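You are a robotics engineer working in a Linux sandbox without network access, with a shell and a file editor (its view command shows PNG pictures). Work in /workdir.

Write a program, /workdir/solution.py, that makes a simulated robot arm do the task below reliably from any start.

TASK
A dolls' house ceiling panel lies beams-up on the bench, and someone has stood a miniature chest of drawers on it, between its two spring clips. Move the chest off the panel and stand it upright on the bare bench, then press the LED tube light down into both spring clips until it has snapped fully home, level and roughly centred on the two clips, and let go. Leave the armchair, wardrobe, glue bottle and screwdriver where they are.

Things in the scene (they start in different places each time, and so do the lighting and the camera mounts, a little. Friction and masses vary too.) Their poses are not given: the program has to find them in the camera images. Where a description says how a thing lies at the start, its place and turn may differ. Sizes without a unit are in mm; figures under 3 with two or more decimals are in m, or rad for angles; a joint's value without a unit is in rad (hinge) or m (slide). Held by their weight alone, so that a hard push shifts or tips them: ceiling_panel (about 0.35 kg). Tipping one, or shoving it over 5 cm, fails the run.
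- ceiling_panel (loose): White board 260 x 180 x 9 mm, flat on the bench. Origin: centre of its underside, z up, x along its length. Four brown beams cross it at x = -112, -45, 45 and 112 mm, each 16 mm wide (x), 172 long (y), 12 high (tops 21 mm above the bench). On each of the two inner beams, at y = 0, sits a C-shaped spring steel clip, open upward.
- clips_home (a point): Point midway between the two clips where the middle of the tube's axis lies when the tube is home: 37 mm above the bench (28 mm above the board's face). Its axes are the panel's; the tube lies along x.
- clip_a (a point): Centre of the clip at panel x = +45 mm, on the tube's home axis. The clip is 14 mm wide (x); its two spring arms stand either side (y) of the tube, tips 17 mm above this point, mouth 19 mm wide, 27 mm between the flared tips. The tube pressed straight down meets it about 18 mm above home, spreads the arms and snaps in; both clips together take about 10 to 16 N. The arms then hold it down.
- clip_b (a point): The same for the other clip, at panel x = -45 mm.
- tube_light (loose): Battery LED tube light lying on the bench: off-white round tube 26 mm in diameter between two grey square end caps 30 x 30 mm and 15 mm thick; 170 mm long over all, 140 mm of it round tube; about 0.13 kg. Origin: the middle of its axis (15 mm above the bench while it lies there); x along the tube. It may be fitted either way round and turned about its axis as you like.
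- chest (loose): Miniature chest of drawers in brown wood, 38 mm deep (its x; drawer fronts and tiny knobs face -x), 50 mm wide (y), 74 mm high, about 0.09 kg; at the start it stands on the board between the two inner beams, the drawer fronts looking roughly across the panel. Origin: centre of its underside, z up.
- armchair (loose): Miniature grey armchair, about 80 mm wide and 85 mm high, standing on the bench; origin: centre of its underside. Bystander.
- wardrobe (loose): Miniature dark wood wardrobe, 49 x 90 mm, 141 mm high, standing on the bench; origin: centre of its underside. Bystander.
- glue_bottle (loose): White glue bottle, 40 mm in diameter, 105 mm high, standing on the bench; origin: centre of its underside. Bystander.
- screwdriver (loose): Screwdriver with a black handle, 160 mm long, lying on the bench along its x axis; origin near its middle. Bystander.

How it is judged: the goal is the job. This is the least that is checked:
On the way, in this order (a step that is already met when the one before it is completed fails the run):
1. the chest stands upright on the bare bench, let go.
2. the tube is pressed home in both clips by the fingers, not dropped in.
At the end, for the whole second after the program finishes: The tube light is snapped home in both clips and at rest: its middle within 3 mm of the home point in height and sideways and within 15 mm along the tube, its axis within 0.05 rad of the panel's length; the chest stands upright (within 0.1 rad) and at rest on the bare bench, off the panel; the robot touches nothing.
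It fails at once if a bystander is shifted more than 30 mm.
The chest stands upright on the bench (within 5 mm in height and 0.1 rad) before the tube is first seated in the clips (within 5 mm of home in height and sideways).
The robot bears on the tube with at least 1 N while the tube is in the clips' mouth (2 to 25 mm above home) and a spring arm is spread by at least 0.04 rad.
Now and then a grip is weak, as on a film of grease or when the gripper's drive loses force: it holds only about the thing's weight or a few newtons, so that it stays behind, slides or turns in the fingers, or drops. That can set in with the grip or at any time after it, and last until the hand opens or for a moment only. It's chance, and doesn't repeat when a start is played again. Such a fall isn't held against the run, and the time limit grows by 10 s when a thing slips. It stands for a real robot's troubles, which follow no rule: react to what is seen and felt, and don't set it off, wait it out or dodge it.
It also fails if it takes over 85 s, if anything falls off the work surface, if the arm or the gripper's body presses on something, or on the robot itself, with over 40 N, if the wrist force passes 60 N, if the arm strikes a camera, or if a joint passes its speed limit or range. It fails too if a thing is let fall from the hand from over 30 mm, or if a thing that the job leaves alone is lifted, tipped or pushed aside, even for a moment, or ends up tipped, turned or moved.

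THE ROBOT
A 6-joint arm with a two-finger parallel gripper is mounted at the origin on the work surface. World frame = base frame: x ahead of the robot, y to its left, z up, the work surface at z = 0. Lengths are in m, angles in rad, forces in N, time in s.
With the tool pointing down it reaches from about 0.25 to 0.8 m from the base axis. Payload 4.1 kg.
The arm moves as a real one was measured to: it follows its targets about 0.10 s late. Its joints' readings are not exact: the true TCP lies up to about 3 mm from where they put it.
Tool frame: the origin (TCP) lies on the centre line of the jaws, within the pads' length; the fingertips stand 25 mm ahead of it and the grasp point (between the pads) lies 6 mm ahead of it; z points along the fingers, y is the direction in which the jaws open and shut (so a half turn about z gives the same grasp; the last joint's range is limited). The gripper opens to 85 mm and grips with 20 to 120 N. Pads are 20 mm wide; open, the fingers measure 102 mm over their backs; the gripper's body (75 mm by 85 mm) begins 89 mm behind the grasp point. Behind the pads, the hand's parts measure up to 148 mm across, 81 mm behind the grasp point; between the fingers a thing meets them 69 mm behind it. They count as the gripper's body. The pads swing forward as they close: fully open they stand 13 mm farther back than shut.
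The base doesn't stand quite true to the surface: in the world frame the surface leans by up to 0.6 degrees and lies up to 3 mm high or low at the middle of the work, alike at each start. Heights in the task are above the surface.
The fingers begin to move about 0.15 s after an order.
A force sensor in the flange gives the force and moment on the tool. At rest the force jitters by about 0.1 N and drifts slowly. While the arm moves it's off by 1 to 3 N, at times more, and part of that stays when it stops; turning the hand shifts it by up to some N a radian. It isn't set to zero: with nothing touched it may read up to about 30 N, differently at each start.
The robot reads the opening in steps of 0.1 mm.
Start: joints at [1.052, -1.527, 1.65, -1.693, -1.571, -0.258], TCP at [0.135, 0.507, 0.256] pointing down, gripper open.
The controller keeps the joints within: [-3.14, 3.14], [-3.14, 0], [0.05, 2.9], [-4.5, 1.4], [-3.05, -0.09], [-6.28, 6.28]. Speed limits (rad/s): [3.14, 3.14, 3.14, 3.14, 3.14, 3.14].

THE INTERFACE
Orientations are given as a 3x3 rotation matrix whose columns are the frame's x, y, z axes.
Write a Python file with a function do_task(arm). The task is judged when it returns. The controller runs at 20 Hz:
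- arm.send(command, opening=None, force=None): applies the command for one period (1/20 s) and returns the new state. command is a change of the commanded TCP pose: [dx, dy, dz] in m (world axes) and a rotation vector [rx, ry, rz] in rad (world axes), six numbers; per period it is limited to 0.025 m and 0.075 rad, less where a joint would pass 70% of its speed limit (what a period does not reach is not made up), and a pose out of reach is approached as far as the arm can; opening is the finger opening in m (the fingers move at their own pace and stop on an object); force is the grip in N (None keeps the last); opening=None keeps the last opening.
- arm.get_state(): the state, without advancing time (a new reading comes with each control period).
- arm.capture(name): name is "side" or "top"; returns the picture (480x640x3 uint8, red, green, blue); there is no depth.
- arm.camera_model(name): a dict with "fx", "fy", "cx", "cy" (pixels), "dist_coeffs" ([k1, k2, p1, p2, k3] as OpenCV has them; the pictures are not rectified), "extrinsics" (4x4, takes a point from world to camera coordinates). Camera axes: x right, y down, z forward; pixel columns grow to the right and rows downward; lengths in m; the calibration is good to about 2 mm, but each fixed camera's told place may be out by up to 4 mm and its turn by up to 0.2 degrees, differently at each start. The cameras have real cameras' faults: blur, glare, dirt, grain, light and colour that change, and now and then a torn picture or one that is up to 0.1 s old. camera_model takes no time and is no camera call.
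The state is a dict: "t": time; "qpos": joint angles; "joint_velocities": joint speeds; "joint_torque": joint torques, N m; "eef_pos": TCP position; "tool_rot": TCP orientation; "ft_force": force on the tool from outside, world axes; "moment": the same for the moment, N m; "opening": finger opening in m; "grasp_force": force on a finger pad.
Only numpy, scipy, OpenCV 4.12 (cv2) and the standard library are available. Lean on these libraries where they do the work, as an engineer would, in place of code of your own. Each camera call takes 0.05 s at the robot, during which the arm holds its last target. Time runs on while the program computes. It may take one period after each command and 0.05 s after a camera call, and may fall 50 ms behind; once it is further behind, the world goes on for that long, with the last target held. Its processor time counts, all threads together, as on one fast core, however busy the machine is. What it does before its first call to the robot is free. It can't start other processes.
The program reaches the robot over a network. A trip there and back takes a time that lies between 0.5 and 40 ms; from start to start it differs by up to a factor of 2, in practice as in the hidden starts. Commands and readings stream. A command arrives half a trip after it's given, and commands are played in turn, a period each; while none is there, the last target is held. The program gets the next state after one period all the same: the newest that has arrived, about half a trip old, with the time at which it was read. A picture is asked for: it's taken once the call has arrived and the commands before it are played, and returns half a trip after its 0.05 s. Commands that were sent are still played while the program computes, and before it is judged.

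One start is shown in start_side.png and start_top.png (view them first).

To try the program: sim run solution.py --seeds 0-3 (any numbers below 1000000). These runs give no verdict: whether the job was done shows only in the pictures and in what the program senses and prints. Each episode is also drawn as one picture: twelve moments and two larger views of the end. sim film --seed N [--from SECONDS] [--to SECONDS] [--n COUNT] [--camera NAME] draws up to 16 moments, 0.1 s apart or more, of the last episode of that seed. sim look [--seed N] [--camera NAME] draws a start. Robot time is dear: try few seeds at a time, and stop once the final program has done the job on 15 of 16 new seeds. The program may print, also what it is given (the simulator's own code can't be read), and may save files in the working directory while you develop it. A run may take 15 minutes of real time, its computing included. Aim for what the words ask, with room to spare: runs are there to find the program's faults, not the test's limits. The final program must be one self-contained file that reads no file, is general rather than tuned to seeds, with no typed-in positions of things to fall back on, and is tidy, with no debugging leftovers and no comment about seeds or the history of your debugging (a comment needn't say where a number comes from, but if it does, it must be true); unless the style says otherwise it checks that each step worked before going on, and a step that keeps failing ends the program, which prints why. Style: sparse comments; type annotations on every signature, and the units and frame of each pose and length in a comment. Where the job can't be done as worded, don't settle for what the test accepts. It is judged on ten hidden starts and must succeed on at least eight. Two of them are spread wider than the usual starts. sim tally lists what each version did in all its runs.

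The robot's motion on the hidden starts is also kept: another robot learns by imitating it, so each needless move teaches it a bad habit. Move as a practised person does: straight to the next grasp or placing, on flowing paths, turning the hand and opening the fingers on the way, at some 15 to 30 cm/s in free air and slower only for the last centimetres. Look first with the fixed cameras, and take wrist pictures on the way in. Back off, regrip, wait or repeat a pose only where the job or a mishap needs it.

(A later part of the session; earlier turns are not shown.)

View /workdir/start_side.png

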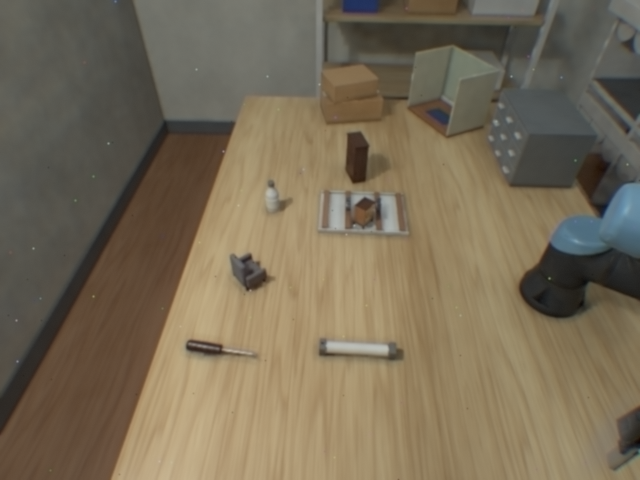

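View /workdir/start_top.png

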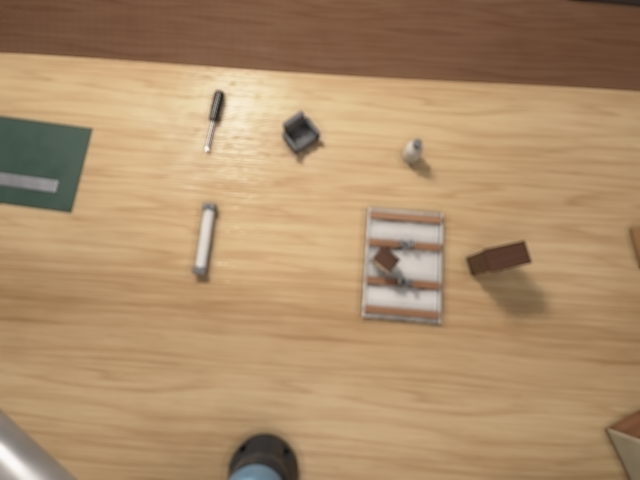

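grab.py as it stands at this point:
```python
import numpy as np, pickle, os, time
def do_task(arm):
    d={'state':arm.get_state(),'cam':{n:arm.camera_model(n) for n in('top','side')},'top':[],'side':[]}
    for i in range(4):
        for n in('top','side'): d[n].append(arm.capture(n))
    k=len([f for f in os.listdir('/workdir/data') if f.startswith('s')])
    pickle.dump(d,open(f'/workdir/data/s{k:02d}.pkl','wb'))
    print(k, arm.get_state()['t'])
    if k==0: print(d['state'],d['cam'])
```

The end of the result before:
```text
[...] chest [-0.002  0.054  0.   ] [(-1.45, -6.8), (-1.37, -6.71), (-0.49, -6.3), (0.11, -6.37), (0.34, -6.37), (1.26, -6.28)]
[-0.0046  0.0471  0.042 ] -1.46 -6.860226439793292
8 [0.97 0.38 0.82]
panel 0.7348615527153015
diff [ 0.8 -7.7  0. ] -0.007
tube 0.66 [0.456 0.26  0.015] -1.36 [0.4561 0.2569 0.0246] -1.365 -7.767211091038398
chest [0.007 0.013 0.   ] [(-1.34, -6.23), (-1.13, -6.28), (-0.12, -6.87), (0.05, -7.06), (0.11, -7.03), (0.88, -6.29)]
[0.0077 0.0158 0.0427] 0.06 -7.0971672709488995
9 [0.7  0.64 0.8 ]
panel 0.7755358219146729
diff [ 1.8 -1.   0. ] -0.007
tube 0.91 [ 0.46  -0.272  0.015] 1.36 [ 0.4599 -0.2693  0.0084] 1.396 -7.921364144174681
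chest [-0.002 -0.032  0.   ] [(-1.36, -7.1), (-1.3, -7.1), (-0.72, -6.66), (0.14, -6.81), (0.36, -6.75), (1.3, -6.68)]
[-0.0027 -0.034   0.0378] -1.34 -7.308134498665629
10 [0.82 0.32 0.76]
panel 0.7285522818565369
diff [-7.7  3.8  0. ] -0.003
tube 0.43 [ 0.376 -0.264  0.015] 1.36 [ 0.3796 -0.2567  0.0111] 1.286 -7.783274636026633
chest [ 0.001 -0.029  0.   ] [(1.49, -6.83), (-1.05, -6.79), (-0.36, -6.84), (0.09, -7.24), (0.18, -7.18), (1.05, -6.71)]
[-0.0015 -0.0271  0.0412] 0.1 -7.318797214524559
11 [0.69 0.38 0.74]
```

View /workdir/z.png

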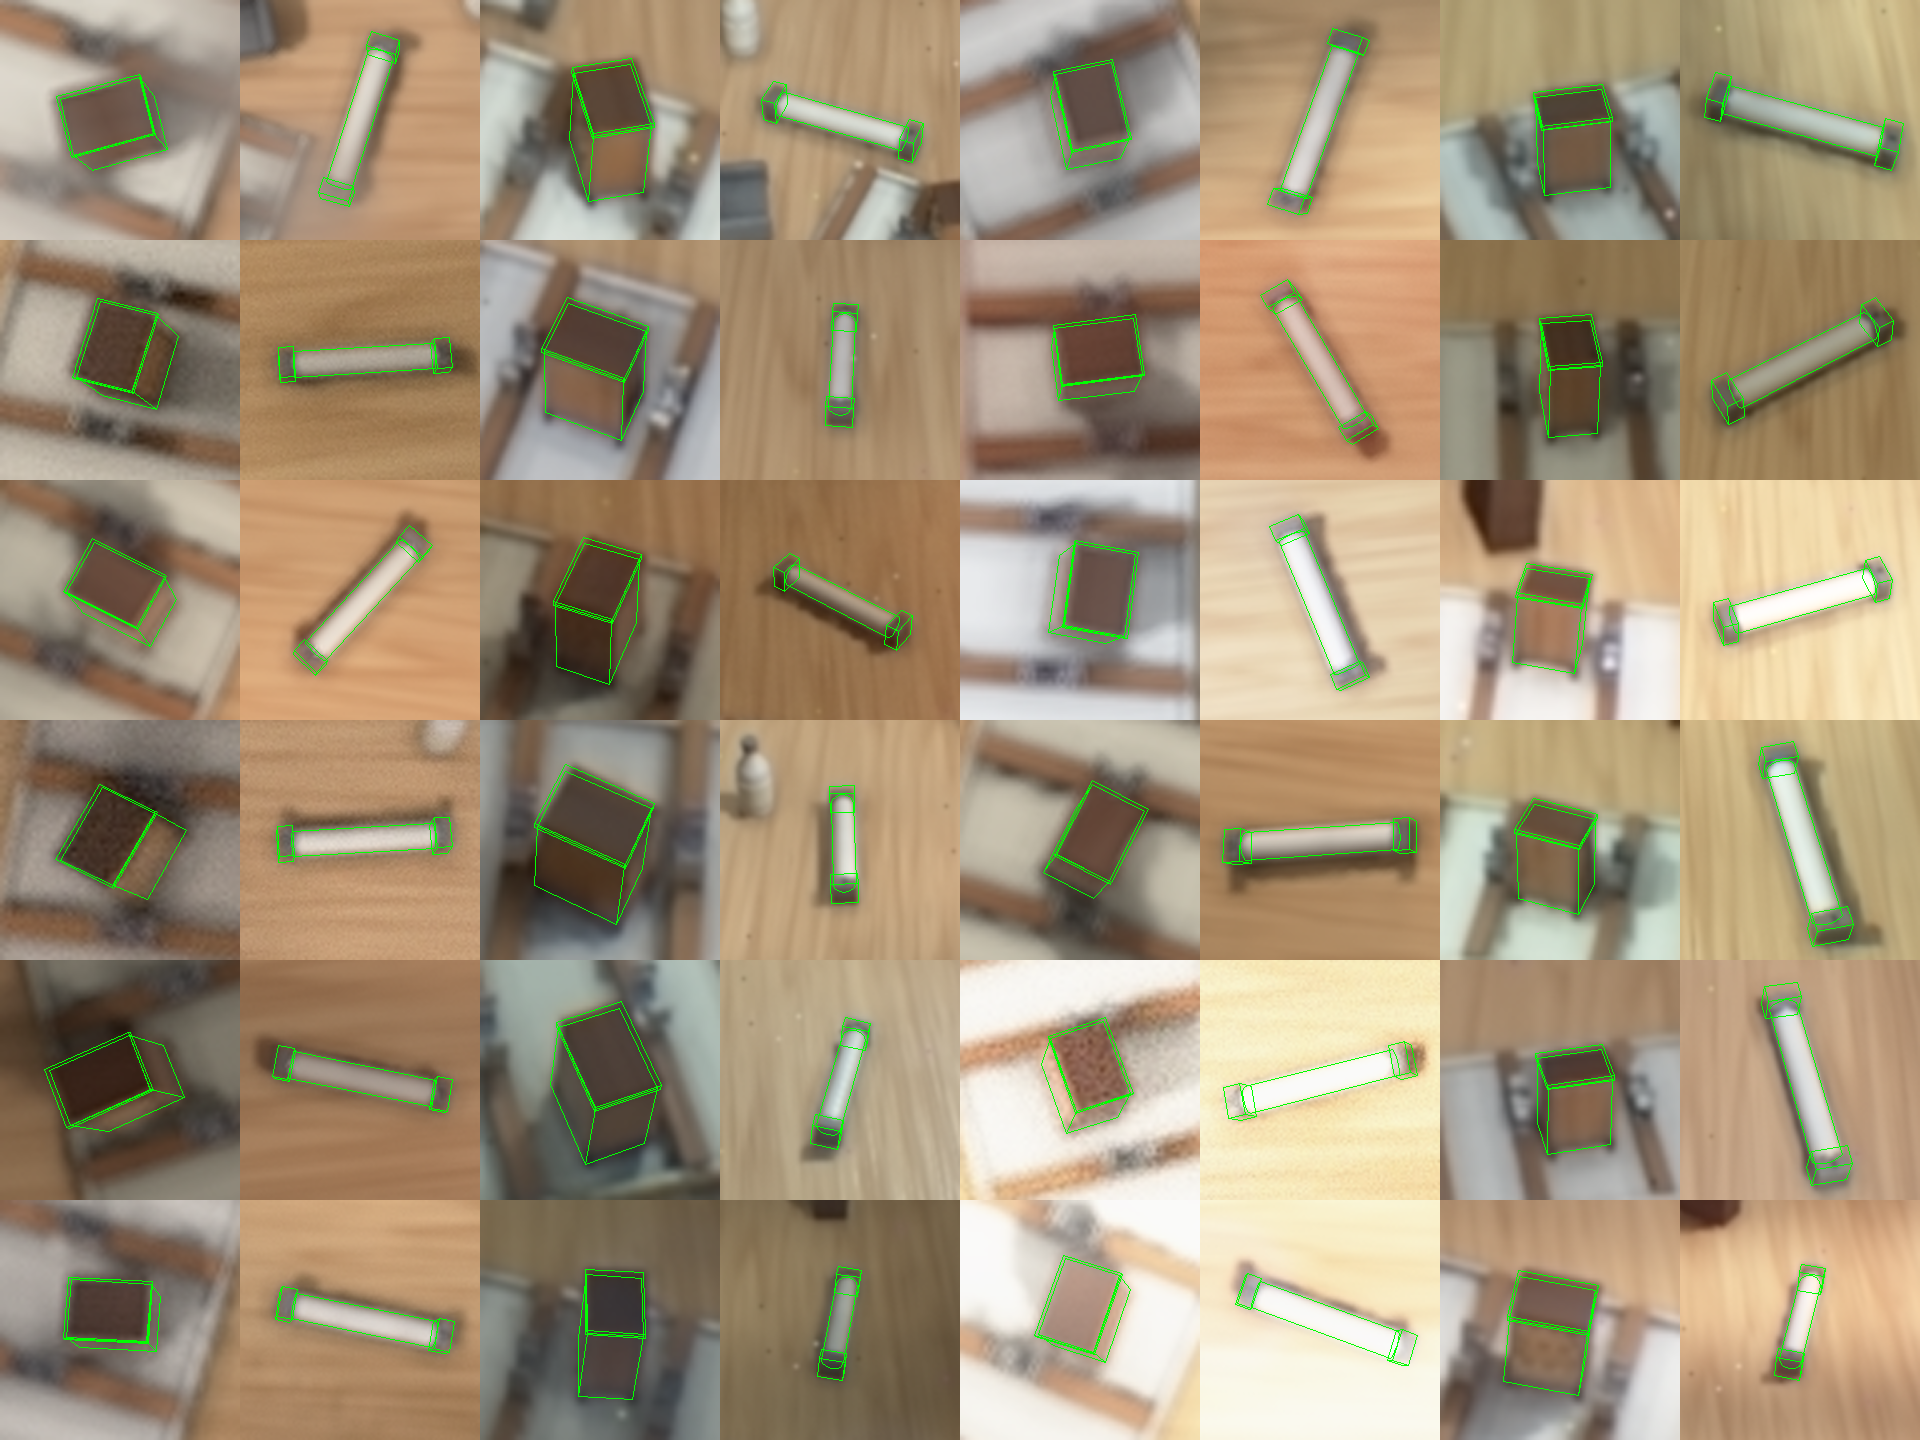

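```bash
cd /workdir; cat > act.py <<'E'


DOWN = Rotation.from_rotvec([np.pi, 0.0, 0.0])
PERIOD = 0.05  # s
CRUISE, CREEP, ACCEL = 0.30, 0.05, 0.9  # m/s, m/s, m/s^2
TURN_ARM = 0.22  # m of path that one radian of turning counts for


class Failure(Exception):
    pass


def above(pose: Pose, height: float) -> Pose:
    """The same pose at height (m, bench frame)."""
    return Pose(np.array([*pose.pos[:2], height]), pose.rot)


class Robot:
    """The arm, with all poses and forces in the bench frame."""

    def __init__(self, arm: Any) -> None:
        self.arm = arm
        self.state = arm.get_state()
        self.target = self.tcp

    @property
    def tcp(self) -> Pose:
        return Pose(BENCH_ROT.inv().apply(self.state["eef_pos"] - BENCH_ORIGIN),
                    BENCH_ROT.inv() * Rotation.from_matrix(self.state["tool_rot"]))

    @property
    def force(self) -> Array:
        return BENCH_ROT.inv().apply(self.state["ft_force"])  # N

    @property
    def opening(self) -> float:
        return float(self.state["opening"])  # m

    def look(self) -> list[View]:
        shots = [[self.arm.capture(name) for name in ("top", "side")] for _ in range(3)]
        return [View(self.arm.camera_model(name), pictures, blur)
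                for name, pictures, blur in zip(("top", "side"), zip(*shots), (1.5, 1.1))]

    def step(self, target: Pose, opening: float | None = None, grip: float | None = None) -> None:
        change = [target.pos - self.target.pos, (target.rot * self.target.rot.inv()).as_rotvec()]
        self.state = self.arm.send(BENCH_ROT.apply(change).ravel(), opening=opening, force=grip)
        self.target = target

    def pointing_down(self, pos: Array, yaw: float) -> Pose:
        yaw = self.target.yaw + (yaw - self.target.yaw + np.pi / 2) % np.pi - np.pi / 2
        return Pose(np.array(pos, float), Rotation.from_rotvec([0, 0, yaw]) * DOWN)

    def plan(self, via: Sequence[tuple[Pose, float]], end: Pose, end_speed: float) -> list[Pose]:
        """One target a period, through corners each rounded off by its length in m."""
        start = self.target
        knots = np.array([[*p.pos, *(p.rot * start.rot.inv()).as_rotvec() * TURN_ARM]
                          for p in (start, *(p for p, _ in via), end)])
        path, u = [knots[:1]], np.linspace(0, 1, 24)[:, None]
        for i, (_, rounding) in enumerate(via, 1):
            a, b = (knots[i] + leg * min(rounding / (np.linalg.norm(leg) + 1e-9), share)
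                    for leg, share in ((knots[i - 1] - knots[i], 1.0 if i == 1 else 0.5),
                                       (knots[i + 1] - knots[i], 1.0 if i == len(via) else 0.5)))
            path.append((1 - u) ** 2 * a + 2 * u * (1 - u) * knots[i] + u ** 2 * b)
        path = np.vstack([*path, knots[-1:]])
        along = np.r_[0, np.cumsum(np.linalg.norm(np.diff(path, axis=0), axis=1) + 1e-9)]
        s, ds = np.linspace(0, along[-1], max(int(along[-1] / 0.002), 4), retstep=True)
        points = np.array([np.interp(s, along, column) for column in path.T])
        bend = np.linalg.norm(np.gradient(np.gradient(points, ds, axis=1), ds, axis=1), axis=0)
        square = np.minimum(CRUISE ** 2, 1.3 * ACCEL / (bend + 1e-6))
        square = np.minimum(square, end_speed ** 2 + ACCEL * (s[-1] - s))
        square[0] = 0.0
        speed = np.sqrt(np.min(square + 2 * ACCEL * np.abs(s - s[:, None]), axis=1))
        times = np.r_[0, np.cumsum(2 * ds / (speed[1:] + speed[:-1]))]
        ticks = np.linspace(0, times[-1], int(np.ceil(times[-1] / PERIOD)) + 1)[1:]
        samples = np.array([np.interp(ticks, times, row) for row in points]).T
        return [Pose(p[:3], Rotation.from_rotvec(p[3:] / TURN_ARM) * start.rot) for p in samples]

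    def move(self, via: Sequence[tuple[Pose, float]], end: Pose, opening: float | None = None, end_speed: float = 0.0) -> bool:
        for target in self.plan(via, end, end_speed):
            self.step(target, opening)
        return True

    def close(self, grip: float) -> float:
        widths = [self.opening]
        for _ in range(30):
            self.step(self.target, 0.0, grip)
            widths.append(self.opening)
            if len(widths) > 6 and abs(widths[-1] - widths[-3]) < 0.0004:
                break
        return self.opening

    def release(self, opening: float) -> None:
        held = self.opening
        for _ in range(12):
            self.step(self.target, opening)
            if self.opening > held + 0.006:
                break


def do_task(arm: Any) -> None:
    robot = Robot(arm)
    views = robot.look()
    panel = find_panel(views); tube = find_tube(views, panel); chest = find_chest(views, panel)
    g = robot.pointing_down([*chest.pos[:2], 0.080], chest.yaw)
    robot.move([(above(g, 0.17), 0.07)], g, 0.085)
    print('chest w', robot.close(25), robot.state['t'])
    spot = panel.apply(np.array([-0.19, 0, 0])) 
    p = Pose(np.array([*spot[:2], 0.074]), g.rot)
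    robot.move([(above(g, 0.145), 0.02), (above(p, 0.14), 0.05)], p, end_speed=0.01)
    f0 = robot.force
    for i in range(30):
        robot.step(above(p, robot.target.pos[2] - 0.0005))
        if (robot.force - f0)[2] > 3: break
    print('set', robot.tcp.pos, robot.force - f0, robot.state['t'])
    robot.target, _ = robot.target, robot.step(above(p, robot.tcp.pos[2]))
    robot.target = above(p, robot.target.pos[2]) if 0 else robot.last
    robot.release(0.07)
    g = robot.pointing_down([*tube.pos[:2], 0.029], tube.yaw)
    robot.move([(above(p, 0.14), 0.03), (above(g, 0.12), 0.05)], g)
    print('tube w', robot.close(30), robot.state['t'])
    h = robot.pointing_down([*panel.pos[:2], HOME_Z + 0.014], panel.yaw)
    robot.move([(above(g, 0.12), 0.04), (above(h, 0.12), 0.04)], above(h, h.pos[2] + 0.027), end_speed=0.02)
    robot.arm.snap('hover')
    f0 = robot.force; side = panel.rot.apply([0, 1, 0]); off = 0
    for i in range(100):
        f = robot.force - f0; z = robot.tcp.pos[2] - h.pos[2]
        print('%.1f off %.1f' % (z * 1e3, off * 1e3), panel.rot.inv().apply(f).round(1), robot.opening, round(robot.state['grasp_force'], 1))
        if (z < 0.005 and f[2] > 10) or f[2] > 30 or z < -0.006: break
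        fy = f @ side
        off += np.clip(np.sign(fy) * max(abs(fy) - 1.0, 0) * 0.00008, -0.0006, 0.0006)
        robot.step(above(Pose(h.pos + off * side, h.rot), robot.target.pos[2] - (0.001 if z > 0.006 else 0.0004)))
    for i in range(3):
        robot.step(robot.target); print(panel.rot.inv().apply(robot.force - f0).round(1))
    robot.release(0.05)
    robot.move([], above(robot.target, 0.15))
    robot.arm.snap('end')
E
python3 - <<'E'
s=open('/workdir/act.py').read()
s=s.replace("""    robot.target, _ = robot.target, robot.step(above(p, robot.tcp.pos[2]))
    robot.target = above(p, robot.target.pos[2]) if 0 else robot.last
""","""    robot.step(above(p, robot.tcp.pos[2]))
""")
open('/workdir/act.py','w').write(s)
E
cat > harness.py <<'E'


import pickle as _pk, os as _os
_inner = do_task
class _Rec:
    def __init__(s, arm): s.a=arm; s.log=[]; s.pics=[]; s.snaps={}
    def get_state(s): return s.a.get_state()
    def camera_model(s,n): return s.a.camera_model(n)
    def capture(s,n):
        p=s.a.capture(n); s.pics.append((s.a.get_state()['t'],n,p)); return p
    def snap(s,k): s.snaps[k]={n:[s.a.capture(n) for _ in range(3)] for n in('top','side')}
    def send(s,c,opening=None,force=None):
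        st=s.a.send(c,opening=opening,force=force); s.log.append((np.array(c),opening,force,st)); return st
def do_task(arm):
    r=_Rec(arm)
    try: _inner(r)
    finally:
        k=len([f for f in _os.listdir('/workdir/data') if f.startswith('r')])
        print('log',k)
        _pk.dump(dict(log=r.log,pics=r.pics,snaps=r.snaps,cam={n:arm.camera_model(n) for n in('top','side')}),open(f'/workdir/data/r{k:03d}.pkl','wb'))
E
cat vis.py act.py harness.py > dev.py; sim run dev.py --seeds 1; sim run dev.py --seeds 6
```

```text
seed 1: ran (18.96 s, 1.2 s of it while the program computed)
  peaks (forces smoothed over 0.04 s; joint_speed as a share of its limit): {'wrist_N': 17.02, 'joint_speed': 0.33}
  printed:
    panel 0.8284549117088318
    diff [-4.8  5.2  0. ] -0.002
    tube 1.0 [0.408 0.196 0.015] -0.31 [0.405  0.1981 0.0203] -0.334 -7.696529800526397
    chest [ 0.004 -0.005  0.   ] [(-1.48, -6.72), (-1.23, -6.69), (-0.2, -7.28), (-0.17, -7.28), (0.33, -6.76), (0.95, -6.62)]
    [ 0.0033 -0.0049  0.0444] -0.18 -7.2962625746207905
    chest w 0.04872 5.7083
    set [ 0.39154834 -0.25262947  0.07152244] [0.22169158 2.37111805 9.48192931] 7.7083
    tube w 0.02352 11.4083
    32.0 off 0.0 [0. 0. 0.] 0.02352 30.4
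    26.9 off 0.0 [-0.4  1.3  0.8] 0.02352 30.4
    26.6 off 0.0 [-0.4  1.2  1.3] 0.02352 30.4
    25.9 off 0.0 [-0.7  1.2  1.2] 0.02352 30.4
    25.0 off 0.1 [-0.1  0.8  0.5] 0.02352 30.4
    24.1 off 0.1 [-0.5 -0.   2.2] 0.02352 30.5
    23.2 off 0.1 [-0.6  0.3  1.8] 0.02352 30.5
    22.2 off 0.1 [-0.3  0.4  1.9] 0.02352 30.5
    21.2 off 0.1 [-0.   0.1  1.9] 0.02352 30.5
    20.2 off 0.1 [ 0.1 -0.2  1.7] 0.02352 30.5
    19.2 off 0.1 [-0.7  0.   3.3] 0.02352 30.6
    18.5 off 0.1 [-0.7  1.1  8.8] 0.02352 31.0
    17.7 off 0.1 [-1.1  1.2 12.6] 0.02352 31.3
    17.0 off 0.1 [-0.9  1.8 14.4] 0.02352 31.5
    16.2 off 0.1 [-1.1  1.7 14.6] 0.02352 31.5
    15.2 off 0.2 [-0.4  1.5 13.9] 0.02352 31.4
    14.2 off 0.2 [-0.4  0.7 12.3] 0.02352 31.3
    13.1 off 0.2 [ 0.2  1.4 11.8] 0.02352 31.3
    12.0 off 0.3 [-0.5  1.  10.7] 0.02352 31.2
    10.9 off 0.3 [-0.   1.   8.6] 0.02352 31.0
    9.8 off 0.3 [0.  1.  6.6] 0.02352 30.9
    8.7 off 0.3 [-0.2  1.4  4.8] 0.02352 30.7
    7.5 off 0.3 [0.2 0.2 3. ] 0.02352 30.6
    6.3 off 0.3 [ 0.3 -0.7  1.5] 0.02352 30.4
    5.2 off 0.3 [-0.  -0.4  0.7] 0.02352 30.3
    4.0 off 0.3 [-0.4  0.1 -1.2] 0.02352 30.2
    3.0 off 0.3 [-0.5  1.1 -2.3] 0.02352 30.1
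    2.4 off 0.3 [-0.6  0.8 -2.5] 0.02352 30.1
    1.9 off 0.3 [-0.6  0.7 -2.7] 0.02352 30.1
    1.5 off 0.3 [-0.7  0.9 -2.2] 0.02352 30.1
    1.1 off 0.3 [-0.6  0.7 -2.4] 0.02352 30.1
    0.7 off 0.3 [-0.3  1.  -2.8] 0.02352 30.1
    0.3 off 0.3 [-0.5  1.3 -2.2] 0.02352 30.2
    0.1 off 0.3 [-2.   2.2  5. ] 0.02352 30.7
    -0.0 off 0.4 [-2.6  3.4  8.7] 0.02352 31.0
    -0.1 off 0.6 [-3.3  3.6 13.2] 0.02352 31.4
    [-4.4  4.3 17.3]
    [-4.7  4.1 18.2]
    [-4.9  4.2 18.3]
    log 0
seed 1 drawn, picture: /workdir/pics/film_14_1.png
1 run
seed 6: ran (19.04 s, 1.07 s of it while the program computed)
  peaks (forces smoothed over 0.04 s; joint_speed as a share of its limit): {'wrist_N': 19.54, 'joint_speed': 0.29}
  printed:
    panel 0.922133207321167
    diff [-3.5  1.8  0. ] 0.002
    tube 0.94 [ 0.652 -0.244  0.015] -1.47 [ 0.6529 -0.2392  0.0153] -1.491 -7.411355429170891
    chest [0.016 0.019 0.   ] [(1.45, -5.83), (-0.92, -5.87), (-0.68, -5.95), (0.01, -5.97), (0.37, -5.86), (1.08, -5.86)]
    [0.0056 0.0108 0.0384] -0.35 -6.4129285176078294
    chest w 0.048600000000000004 4.4
    set [0.3377161  0.27970097 0.07134693] [-2.83207347 -1.52023039 14.08022029] 6.45
    tube w 0.0234 10.5
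    32.7 off 0.0 [0. 0. 0.] 0.024480000000000002 17.4
    26.9 off 0.0 [ 0.3 -0.1  1.5] 0.024480000000000002 17.4
    26.7 off 0.0 [-0.3 -0.3  1.7] 0.024480000000000002 17.4
    26.1 off 0.0 [-0.1  0.2  1.4] 0.024480000000000002 17.4
    25.2 off 0.0 [ 0.1 -0.4  1.4] 0.024480000000000002 17.4
    24.2 off 0.0 [-0.2  0.5  1.4] 0.024480000000000002 17.4
    23.3 off 0.0 [-0.   1.2  2.9] 0.024480000000000002 17.4
    22.3 off 0.0 [0.  1.6 2.5] 0.024480000000000002 17.4
    21.3 off 0.1 [0.2 1.  2.8] 0.024480000000000002 17.4
    20.3 off 0.1 [-0.2  1.1  3.5] 0.024480000000000002 17.5
    19.4 off 0.1 [0.3 1.8 4.7] 0.024480000000000002 17.7
    18.5 off 0.1 [-0.3  1.2  4.7] 0.024480000000000002 18.0
    17.5 off 0.2 [-0.4  1.7  4.1] 0.024480000000000002 18.4
    16.5 off 0.2 [0.3 0.9 5.2] 0.024480000000000002 18.7
    15.5 off 0.2 [-0.   0.6  4.6] 0.024480000000000002 19.1
    14.7 off 0.2 [-0.7  0.3 11. ] 0.0234 35.2
    14.0 off 0.2 [-1.  -0.3 13.6] 0.0234 35.5
    13.2 off 0.2 [-0.6 -0.5 15.4] 0.0234 35.6
    12.4 off 0.2 [-0.6 -0.5 15.2] 0.0234 35.6
    11.4 off 0.2 [-0.3  0.  14.1] 0.0234 35.5
    10.3 off 0.2 [ 0.1 -0.2 12.4] 0.0234 35.4
    9.3 off 0.2 [-0.1  0.1 12.2] 0.0234 35.4
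    8.2 off 0.2 [ 0.3  0.1 10.5] 0.0234 35.2
    7.1 off 0.2 [ 0.4 -0.1  9.1] 0.0234 35.1
    5.9 off 0.2 [ 0.2 -0.3  7.4] 0.0234 35.0
    4.8 off 0.2 [ 0.8 -0.2  5.7] 0.0234 34.8
    3.7 off 0.2 [1.4 0.4 3.9] 0.0234 34.6
    3.0 off 0.2 [1.1 0.2 2.1] 0.0234 34.5
    2.4 off 0.2 [0.6 0.4 1.6] 0.0234 34.5
    1.9 off 0.2 [0.4 0.1 1.1] 0.0234 34.4
    1.4 off 0.2 [0.7 0.1 0.5] 0.0234 34.4
    1.0 off 0.2 [ 0.7  0.6 -0.4] 0.0234 34.3
    0.5 off 0.2 [ 0.1  0.9 -1.2] 0.0234 34.3
    0.0 off 0.2 [ 0.2  0.1 -1.5] 0.0234 34.2
    -0.4 off 0.2 [-0.2  0.1 -1.2] 0.0234 34.2
    -0.8 off 0.2 [-0.1  0.1 -1.6] 0.0234 34.2
    -1.2 off 0.2 [-0.5  0.3 -1.4] 0.0234 34.2
    -1.7 off 0.2 [ 0.   0.2 -1.2] 0.0234 34.2
    -2.0 off 0.2 [ 0.2  0.6 -1.2] 0.0234 34.2
    -2.5 off 0.2 [ 0.4  0.4 -1.2] 0.0234 34.2
    -2.8 off 0.2 [ 0.3  0.3 -1.8] 0.0234 34.2
    -3.2 off 0.2 [-0.1  0.1 -1.4] 0.0234 34.2
    -3.4 off 0.2 [-2.2 -0.5  6. ] 0.0234 34.8
    -3.5 off 0.2 [-2.7 -0.9  9.9] 0.0234 35.2
    -3.6 off 0.2 [-3.9 -1.5 14.6] 0.0234 35.5
    [-5.1 -1.4 18.5]
    [-5.2 -1.9 20.3]
    [-5.4 -2.2 20.6]
    log 1
seed 6 drawn, picture: /workdir/pics/film_15_6.png
1 run
```

View /workdir/pics/film_15_6.png

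```bash
cd /workdir; python3 - <<'E'
import pickle,cv2,numpy as np
rows=[]
for k in (0,1):
    d=pickle.load(open(f'data/r{k:03d}.pkl','rb'))
    for key in ('hover','end'):
        rows.append(np.vstack([d['snaps'][key][n][1][100:460,90:570,::-1] for n in('top','side')]))
cv2.imwrite('z.png',np.hstack(rows))
for c,o,f,s in d['log']:
    if 3.4<s['t']<7.2 or 9.5<s['t']<14: print(round(s['t'],2),s['eef_pos'].round(4),s['ft_force'].round(1),s['moment'].round(2),o,round(s['opening'],4),round(s['grasp_force'],1))
E
```

View /workdir/z.png

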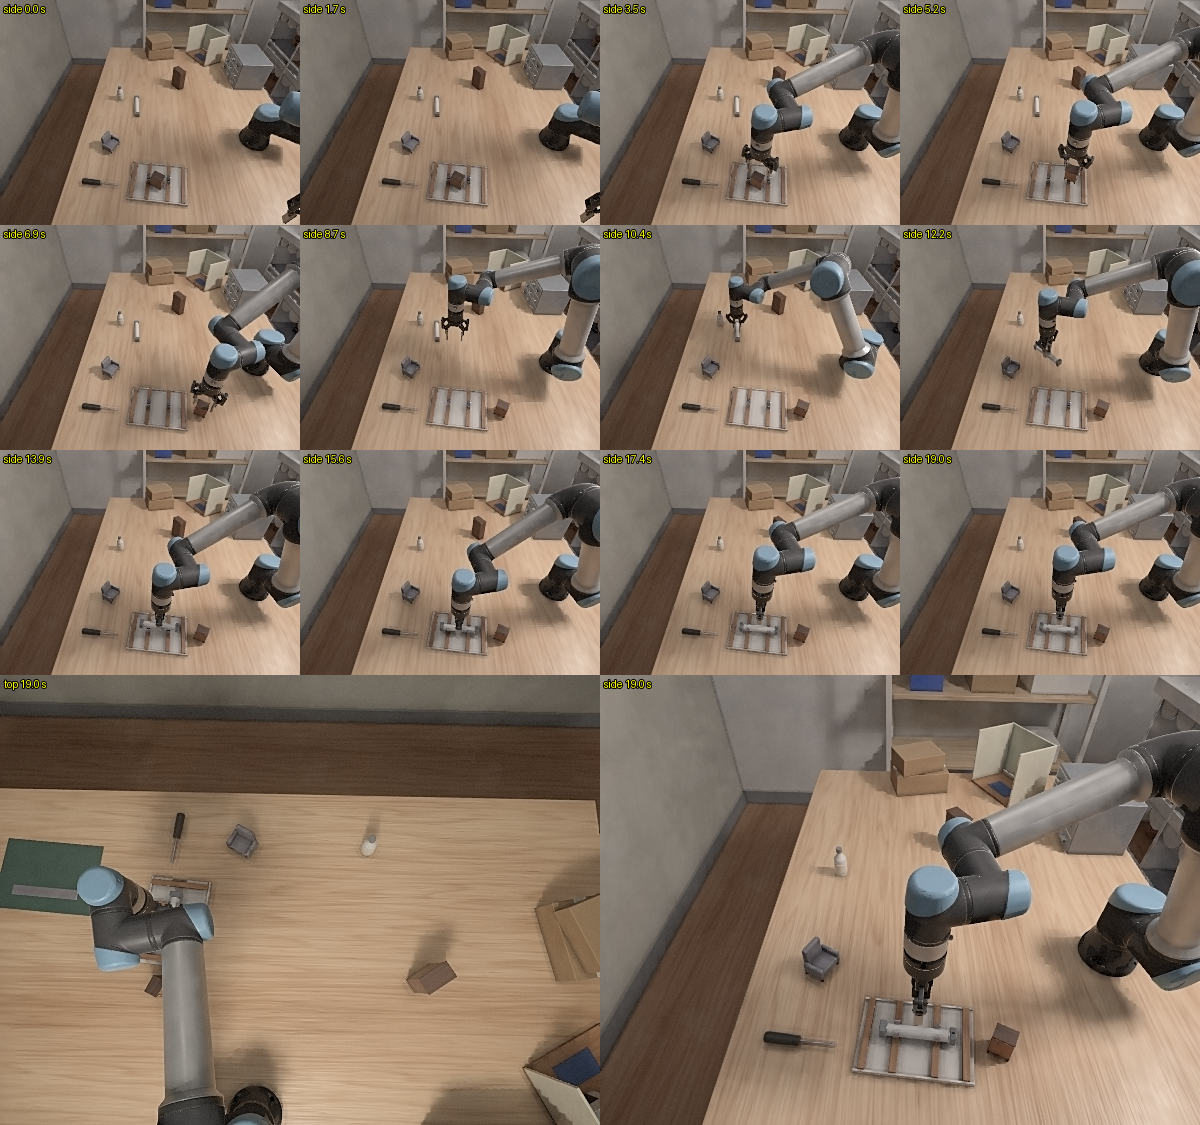

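```text
3.45 [0.5273 0.2778 0.1321] [-1.2  6.5  2.3] [ 0.1  -0.07  0.03] 0.085 0.085 0.0
3.5 [0.5302 0.276  0.1222] [-0.7  6.1  0.4] [ 0.11 -0.05  0.05] 0.085 0.085 0.0
3.55 [0.5319 0.2748 0.1129] [-1.5  4.7 -0.5] [ 0.14 -0.02  0.04] 0.085 0.085 0.0
3.6 [0.5328 0.2742 0.1046] [-1.5  6.   0.9] [ 0.14 -0.    0.04] 0.085 0.085 0.0
3.65 [0.5331 0.2739 0.0973] [-2.4  6.   0.2] [0.15 0.03 0.03] 0.085 0.085 0.0
3.7 [0.5332 0.2738 0.091 ] [-2.4  6.7  0.2] [0.16 0.04 0.03] 0.085 0.085 0.0
3.75 [0.5333 0.2737 0.0858] [-1.9  5.5  0.2] [0.15 0.05 0.02] 0.085 0.085 0.0
3.8 [0.5333 0.2737 0.0818] [-1.9  6.9  0.6] [0.17 0.03 0.05] 0.085 0.085 0.0
3.85 [0.5332 0.2737 0.0788] [-2.3  6.7 -0.4] [0.18 0.05 0.04] 0.085 0.085 0.0
3.9 [0.5333 0.2737 0.077 ] [-1.8  6.8  0.7] [0.17 0.03 0.05] 0.0 0.085 0.0
3.95 [0.5333 0.2737 0.0759] [-1.7  6.7  0.3] [0.19 0.04 0.05] 0.0 0.085 0.0
4.0 [0.5333 0.2737 0.0755] [-1.9  6.7  0.9] [0.17 0.03 0.04] 0.0 0.085 0.0
4.05 [0.5333 0.2737 0.0754] [-1.7  6.6  0.4] [0.18 0.03 0.05] 0.0 0.0826 0.0
4.1 [0.5334 0.2737 0.0753] [-1.8  6.5  0.4] [0.17 0.03 0.04] 0.0 0.0754 0.0
4.15 [0.5334 0.2737 0.0753] [-1.5  6.6  0.5] [0.17 0.04 0.05] 0.0 0.0678 0.0
4.2 [0.5334 0.2737 0.0753] [-1.5  6.7  0.7] [0.17 0.03 0.05] 0.0 0.0604 0.0
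4.25 [0.5334 0.2737 0.0754] [-1.3  6.4  0.8] [ 0.13 -0.03  0.04] 0.0 0.0528 0.0
4.3 [0.5336 0.2738 0.0757] [-1.   7.1  0.8] [ 0.26 -0.11  0.04] 0.0 0.0486 27.9
4.35 [0.5336 0.2738 0.0756] [-1.8  6.8  3.3] [0.23 0.01 0.04] 0.0 0.0486 28.2
4.4 [0.5336 0.2738 0.0756] [-1.5  6.9  3.9] [0.24 0.01 0.04] 0.0 0.0486 28.2
4.45 [0.5336 0.2738 0.0756] [-1.5  6.9  3.3] [ 0.24 -0.01  0.04] None 0.0486 28.2
4.5 [0.5334 0.2737 0.0758] [-1.6  6.2 -0.7] [0.17 0.02 0.03] None 0.0486 27.9
4.55 [0.5332 0.2737 0.0768] [-2.4  6.4 -0.7] [0.16 0.02 0.04] None 0.0486 27.9
4.6 [0.5331 0.2737 0.0795] [-2.3  5.6 -0.9] [0.16 0.06 0.03] None 0.0486 27.9
4.65 [0.533  0.2737 0.0842] [-2.2  6.2 -1. ] [0.17 0.04 0.04] None 0.0486 27.9
4.7 [0.5331 0.2738 0.0912] [-2.3  6.2 -0.5] [0.18 0.04 0.03] None 0.0486 27.9
4.75 [0.5331 0.2739 0.1002] [-1.9  5.8 -0.5] [0.17 0.05 0.02] None 0.0486 27.9
4.8 [0.5333 0.274  0.1105] [-0.6  6.5  0.3] [0.19 0.03 0.04] None 0.0486 27.9
4.85 [0.533  0.2741 0.1203] [-1.   6.6  0.5] [ 0.18 -0.05  0.04] None 0.0486 27.9
4.9 [0.5313 0.2743 0.1283] [-0.5  7.3 -0. ] [ 0.17 -0.08  0.04] None 0.0486 27.9
4.95 [0.5276 0.2744 0.1339] [-0.9  6.7  0.7] [ 0.18 -0.11  0.05] None 0.0486 27.9
5.0 [0.5219 0.2746 0.1374] [0.4 6.7 0.9] [ 0.18 -0.13  0.04] None 0.0486 27.9
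5.05 [0.5137 0.2749 0.139 ] [-0.8  6.1  1. ] [ 0.16 -0.13  0.04] None 0.0486 27.9
5.1 [0.5033 0.2753 0.1393] [ 0.9  5.1 -0.4] [ 0.17 -0.13  0.04] None 0.0486 27.9
5.15 [0.4907 0.2757 0.1392] [ 0.4  6.7 -1. ] [ 0.18 -0.09  0.06] None 0.0486 27.9
5.2 [0.4768 0.2762 0.1389] [-2.   6.1 -0.9] [ 0.16 -0.01  0.04] None 0.0486 27.9
5.25 [0.4624 0.2767 0.1386] [-2.3  6.4 -1.5] [0.17 0.02 0.06] None 0.0486 27.9
5.3 [0.4477 0.2773 0.1382] [-1.1  7.  -1.5] [0.19 0.04 0.04] None 0.0486 27.9
5.35 [0.4329 0.2778 0.1379] [-0.1  6.3 -1.5] [0.17 0.04 0.04] None 0.0486 27.9
5.4 [0.4182 0.2783 0.1376] [-0.4  5.3 -0.5] [0.18 0.03 0.04] None 0.0486 27.9
5.45 [0.4034 0.2788 0.1372] [-0.4  6.1  0.1] [0.16 0.06 0.05] None 0.0486 27.9
5.5 [0.389  0.2793 0.1364] [-0.9  6.2  1.8] [0.16 0.1  0.03] None 0.0486 27.9
5.55 [0.3758 0.2798 0.1346] [-2.   5.8  3.4] [0.17 0.16 0.04] None 0.0486 27.9
5.6 [0.3645 0.2802 0.1311] [-3.   6.1  1.6] [0.16 0.19 0.05] None 0.0486 27.9
5.65 [0.3553 0.2804 0.1257] [-2.6  7.3  1.5] [0.16 0.19 0.03] None 0.0486 27.9
5.7 [0.3483 0.2806 0.1186] [-3.5  7.4  1.3] [0.18 0.19 0.04] None 0.0486 27.9
5.75 [0.3434 0.2806 0.1104] [-3.9  6.8  0.8] [0.17 0.19 0.04] None 0.0486 27.9
5.8 [0.3403 0.2806 0.1022] [-3.5  6.2  0.2] [0.16 0.14 0.05] None 0.0486 27.9
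5.85 [0.3387 0.2805 0.0946] [-2.9  5.8 -0.4] [0.18 0.11 0.05] None 0.0486 27.9
5.9 [0.3379 0.2804 0.0878] [-2.   6.9 -0.6] [0.18 0.08 0.05] None 0.0486 27.9
5.95 [0.3376 0.2804 0.0821] [-1.6  7.3 -0.2] [0.18 0.06 0.04] None 0.0486 27.9
6.0 [0.3375 0.2803 0.0775] [-2.   6.7 -0.7] [0.18 0.06 0.04] None 0.0486 27.9
6.05 [0.3374 0.2802 0.074 ] [-2.   6.4  0.3] [0.16 0.04 0.04] None 0.0486 27.9
6.1 [0.3374 0.2802 0.0716] [-2.5  6.2  0.3] [0.14 0.04 0.02] None 0.0486 27.9
6.15 [0.3375 0.2802 0.0701] [-2.1  6.8  0. ] [0.17 0.03 0.05] None 0.0486 27.9
6.2 [0.3375 0.2802 0.0691] [-2.1  6.6  0.2] [0.17 0.03 0.05] None 0.0486 27.9
6.25 [0.3375 0.2802 0.0685] [-1.8  6.6  0.6] [0.16 0.03 0.04] None 0.0486 27.9
6.3 [0.3375 0.2802 0.068 ] [-2.   6.7  0.2] [0.17 0.04 0.04] None 0.0486 27.9
6.35 [0.3375 0.2802 0.0675] [-1.7  6.7  0.1] [0.16 0.04 0.04] None 0.0486 27.9
6.4 [0.3376 0.2802 0.067 ] [-2.5  6.4  0. ] [0.18 0.05 0.03] None 0.0486 27.9
6.45 [0.3378 0.2803 0.0667] [-4.8  5.  14.3] [-0.14  1.09  0.04] None 0.0486 29.2
6.5 [0.338  0.2805 0.0667] [-6.7  4.4 23.1] [-0.32  1.83  0.04] None 0.0486 30.0
6.55 [0.3381 0.2805 0.0668] [-3.9  5.5 12. ] [0.08 0.8  0.04] 0.07 0.0486 29.0
6.6 [0.338  0.2804 0.0669] [-1.4  6.6  2.4] [ 0.27 -0.1   0.04] 0.07 0.0486 28.1
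6.65 [0.3378 0.2803 0.0669] [-1.6  6.3  1.4] [ 0.24 -0.06  0.03] 0.07 0.0486 28.0
6.7 [0.3377 0.2803 0.0668] [-1.9  6.4  0.3] [0.16 0.04 0.06] 0.07 0.0511 0.0
6.75 [0.3376 0.2803 0.0668] [-1.6  6.7  0.8] [0.16 0.04 0.04] 0.07 0.0583 0.0
6.8 [0.3376 0.2803 0.0668] [-1.8  6.3  0.8] [0.17 0.03 0.03] None 0.0658 0.0
6.85 [0.3375 0.2802 0.067 ] [-1.8  6.7  0.6] [0.17 0.02 0.04] None 0.0698 0.0
6.9 [0.3375 0.2802 0.0683] [-2.   5.8  0.4] [0.17 0.03 0.04] None 0.07 0.0
6.95 [0.3374 0.2802 0.0711] [-1.9  6.7  0.5] [0.18 0.03 0.06] None 0.07 0.0
7.0 [0.3374 0.2802 0.076 ] [-2.8  6.1 -0.2] [0.18 0.04 0.03] None 0.07 0.0
7.05 [0.3374 0.2803 0.0831] [-2.3  7.2  0.2] [0.19 0.05 0.03] None 0.07 0.0
7.1 [0.3375 0.2804 0.0923] [-2.7  7.1  0.2] [0.18 0.05 0.04] None 0.07 0.0
7.15 [0.3379 0.2803 0.1029] [-1.9  6.3  1. ] [0.23 0.08 0.04] None 0.07 0.0
9.55 [ 0.6523 -0.2377  0.0771] [-4.7  7.4  0.7] [0.12 0.03 0.13] None 0.07 0.0
9.6 [ 0.6526 -0.2384  0.0674] [-4.7  7.1  1.1] [0.17 0.09 0.12] None 0.07 0.0
9.65 [ 0.6527 -0.2387  0.0588] [-4.1  7.8  0.2] [0.19 0.1  0.13] None 0.07 0.0
9.7 [ 0.6528 -0.2387  0.0512] [-4.4  7.2  0. ] [0.2  0.1  0.12] None 0.07 0.0
9.75 [ 0.6528 -0.2388  0.0448] [-5.   6.4  0.4] [0.18 0.08 0.12] None 0.07 0.0
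9.8 [ 0.6528 -0.2388  0.0395] [-4.1  7.2  1.5] [0.21 0.1  0.13] None 0.07 0.0
9.85 [ 0.6527 -0.2388  0.0353] [-5.2  7.6  0.3] [0.19 0.09 0.12] None 0.07 0.0
9.9 [ 0.6528 -0.2389  0.0323] [-4.9  8.3  0.8] [0.2  0.11 0.11] None 0.07 0.0
9.95 [ 0.6528 -0.2389  0.0304] [-4.9  7.   0.2] [0.2  0.1  0.13] 0.0 0.07 0.0
10.0 [ 0.6528 -0.2389  0.0293] [-4.8  7.6  0.4] [0.2  0.1  0.13] 0.0 0.07 0.0
10.05 [ 0.6528 -0.2389  0.0288] [-4.4  7.6  1.2] [0.21 0.1  0.13] 0.0 0.07 0.0
10.1 [ 0.6528 -0.2389  0.0287] [-4.7  7.9  1.3] [0.2  0.09 0.14] 0.0 0.0676 0.0
10.15 [ 0.6529 -0.239   0.0287] [-4.5  7.7  1. ] [0.2  0.1  0.13] 0.0 0.0604 0.0
10.2 [ 0.6529 -0.239   0.0287] [-4.7  7.6  1.3] [0.2  0.1  0.13] 0.0 0.0528 0.0
10.25 [ 0.6529 -0.239   0.0287] [-4.9  7.7  1.2] [0.19 0.09 0.13] 0.0 0.0454 0.0
10.3 [ 0.6529 -0.239   0.0288] [-4.6  7.6  1.3] [0.2  0.1  0.13] 0.0 0.0378 0.0
10.35 [ 0.6529 -0.239   0.0288] [-5.1  7.8  1.1] [ 0.19 -0.13  0.14] 0.0 0.0304 0.8
10.4 [ 0.653  -0.239   0.0289] [-7.4  9.1  8.4] [0.61 0.68 0.17] 0.0 0.0234 32.0
10.45 [ 0.6531 -0.239   0.0291] [-5.1  7.8  4.6] [0.26 0.13 0.13] 0.0 0.0234 32.0
10.5 [ 0.6531 -0.239   0.0291] [-4.9  7.6  4.5] [0.26 0.12 0.14] 0.0 0.0234 31.9
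10.55 [ 0.6531 -0.239   0.0291] [-4.9  7.7  4.3] [0.25 0.13 0.14] None 0.0234 31.9
10.6 [ 0.6529 -0.239   0.0292] [-4.9  7.3 -0.2] [0.19 0.1  0.11] None 0.0234 31.6
10.65 [ 0.6527 -0.2388  0.0302] [-4.8  6.5 -1. ] [0.2  0.11 0.11] None 0.0234 31.6
10.7 [ 0.6526 -0.2387  0.0329] [-4.   6.3 -1.5] [0.19 0.12 0.12] None 0.0234 31.6
10.75 [ 0.6526 -0.2387  0.0377] [-5.   5.6 -2.5] [0.2  0.13 0.1 ] None 0.0234 31.6
10.8 [ 0.6526 -0.2386  0.0448] [-4.6  6.7 -3. ] [0.2  0.11 0.13] None 0.0234 31.6
10.85 [ 0.6526 -0.2386  0.0542] [-4.1  6.6 -1.3] [0.19 0.11 0.12] None 0.0234 31.6
10.9 [ 0.6527 -0.2385  0.0657] [-4.4  5.9  0.3] [0.19 0.12 0.11] None 0.0234 31.6
10.95 [ 0.6528 -0.2382  0.0784] [-5.7  6.2  0.4] [0.15 0.1  0.11] None 0.0234 31.6
11.0 [ 0.6526 -0.2369  0.0904] [-4.2  6.5  2. ] [0.09 0.06 0.13] None 0.0234 31.6
11.05 [ 0.652  -0.2341  0.1004] [-5.7  6.6  1. ] [0.07 0.09 0.11] None 0.0234 31.6
11.1 [ 0.6509 -0.2296  0.1082] [-5.5  6.4  1.1] [0.07 0.1  0.12] None 0.0234 31.6
11.15 [ 0.6493 -0.2232  0.1137] [-3.   6.6  0.9] [0.07 0.08 0.12] None 0.0234 31.6
11.2 [ 0.6473 -0.215   0.1172] [-3.   5.7  0.7] [0.04 0.07 0.13] None 0.0246 16.4
11.25 [ 0.6447 -0.2049  0.1187] [-4.8  5.7 -0.3] [0.09 0.09 0.14] None 0.0246 16.4
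11.3 [ 0.6418 -0.1933  0.1191] [-6.2  5.8 -0.3] [0.15 0.12 0.12] None 0.0246 16.4
11.35 [ 0.6387 -0.181   0.1191] [-5.4  7.7 -0.4] [0.17 0.12 0.14] None 0.0246 16.4
11.4 [ 0.6356 -0.1686  0.1191] [-6.2  7.7  0.1] [0.19 0.12 0.14] None 0.0246 16.4
11.45 [ 0.6324 -0.1561  0.119 ] [-6.2  7.3  0.1] [0.2  0.14 0.15] None 0.0246 16.4
11.5 [ 0.6293 -0.1436  0.1189] [-5.9  6.9  0.5] [0.2  0.14 0.16] None 0.0246 16.4
11.55 [ 0.6262 -0.1311  0.1188] [-6.1  6.9  1. ] [0.19 0.15 0.15] None 0.0246 16.4
11.6 [ 0.623  -0.1187  0.1187] [-6.7  6.1  0.3] [0.21 0.17 0.17] None 0.0246 16.4
11.65 [ 0.6199 -0.1062  0.1185] [-6.1  5.5 -0.3] [0.2  0.16 0.17] None 0.0246 16.4
11.7 [ 0.6168 -0.0937  0.1184] [-4.6  6.6 -0.3] [0.19 0.17 0.18] None 0.0246 16.4
11.75 [ 0.6136 -0.0812  0.1183] [-5.6  6.   0.3] [0.18 0.16 0.19] None 0.0246 16.4
11.8 [ 0.6105 -0.0687  0.1182] [-6.4  6.4  0.9] [0.19 0.18 0.18] None 0.0246 16.4
11.85 [ 0.6074 -0.0563  0.1181] [-5.4  5.8  0.8] [0.19 0.18 0.2 ] None 0.0246 16.4
11.9 [ 0.6042 -0.0438  0.118 ] [-8.4  5.5  0.9] [0.2  0.18 0.21] None 0.0246 16.5
11.95 [ 0.6011 -0.0313  0.1179] [-8.1  4.4 -0.4] [0.19 0.2  0.21] None 0.0245 17.4
12.0 [ 0.598  -0.0188  0.1178] [-9.   4.6  0.3] [0.2  0.21 0.23] None 0.0245 17.4
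12.05 [ 0.5948 -0.0064  0.1177] [-9.2  5.4 -0.2] [0.18 0.2  0.21] None 0.0245 17.4
12.1 [0.5917 0.0061 0.1176] [-9.1  5.6  0.8] [0.18 0.22 0.24] None 0.0245 17.4
12.15 [0.5886 0.0186 0.1175] [-8.3  6.   0.8] [0.17 0.22 0.23] None 0.0245 17.4
12.2 [0.5854 0.0311 0.1174] [-8.2  5.9  1. ] [0.18 0.22 0.23] None 0.0245 17.4
12.25 [0.5823 0.0435 0.1173] [-8.6  3.8 -0.4] [0.17 0.24 0.24] None 0.0245 17.4
12.3 [0.5792 0.056  0.1171] [-7.9  4.8  0.9] [0.16 0.24 0.27] None 0.0245 17.4
12.35 [0.576  0.0685 0.117 ] [-7.6  3.4  1. ] [0.16 0.22 0.25] None 0.0245 17.4
12.4 [0.5729 0.081  0.1169] [-9.5  5.5  1.3] [0.17 0.23 0.26] None 0.0245 17.4
12.45 [0.5698 0.0934 0.1168] [-9.4  5.1 -0.8] [0.15 0.23 0.26] None 0.0245 17.4
12.5 [0.5667 0.1059 0.1168] [-8.9  4.9 -0.3] [0.15 0.25 0.27] None 0.0245 17.4
12.55 [0.5635 0.1184 0.1166] [-9.9  4.9  0.2] [0.16 0.25 0.28] None 0.0245 17.4
12.6 [0.5604 0.1309 0.1165] [-9.2  2.1 -0.2] [0.14 0.25 0.28] None 0.0245 17.4
12.65 [0.5572 0.1433 0.1164] [-10.1   3.8   1.2] [0.15 0.26 0.3 ] None 0.0245 17.4
12.7 [0.5541 0.1558 0.1163] [-12.1   4.2  -0. ] [0.15 0.25 0.28] None 0.0245 17.4
12.75 [0.551  0.1683 0.1162] [-12.4   3.5   0.2] [0.14 0.27 0.29] None 0.0245 17.4
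12.8 [0.5478 0.1808 0.1161] [-12.7   4.1  -0.2] [0.12 0.27 0.31] None 0.0245 17.4
12.85 [0.5447 0.1932 0.116 ] [-12.5   3.5  -0.5] [0.14 0.28 0.31] None 0.0245 17.4
12.9 [0.5417 0.2054 0.1159] [-11.8   4.3  -0.8] [0.17 0.29 0.31] None 0.0245 17.4
12.95 [0.5387 0.2171 0.1158] [-10.4   3.    0.5] [0.17 0.31 0.31] None 0.0245 17.4
13.0 [0.536  0.2279 0.1154] [-11.6   2.2  -0.3] [0.19 0.29 0.33] None 0.0245 17.4
13.05 [0.5336 0.2377 0.1141] [-9.1  2.9 -0.8] [0.19 0.3  0.33] None 0.0245 17.4
13.1 [0.5315 0.2461 0.1112] [-10.9   3.2   1.5] [0.23 0.31 0.33] None 0.0245 17.4
13.15 [0.5298 0.2527 0.1065] [-9.8  4.9  0.1] [0.26 0.3  0.34] None 0.0245 17.4
13.2 [0.5285 0.2575 0.1006] [-10.8   4.7  -0.3] [0.25 0.31 0.34] None 0.0245 17.4
13.25 [0.5277 0.2604 0.0943] [-11.4   2.8  -2. ] [0.21 0.31 0.33] None 0.0245 17.4
13.3 [0.5271 0.2621 0.0883] [-11.    2.2  -1.2] [0.2  0.32 0.35] None 0.0245 17.4
13.35 [0.5268 0.2629 0.0832] [-11.    2.2  -0.7] [0.16 0.3  0.34] None 0.0245 17.4
13.4 [0.5267 0.2632 0.0792] [-10.8   2.6  -1.2] [0.13 0.3  0.33] None 0.0245 17.4
13.89 [0.5268 0.2634 0.0733] [-10.5   2.5   0.3] [0.11 0.29 0.33] None 0.0245 17.4
13.94 [0.5268 0.2634 0.0732] [-11.1   2.4   0.4] [0.12 0.28 0.33] None 0.0245 17.4
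13.99 [0.5268 0.2634 0.0725] [-10.9   2.9   0.2] [0.11 0.29 0.34] None 0.0245 17.4
```

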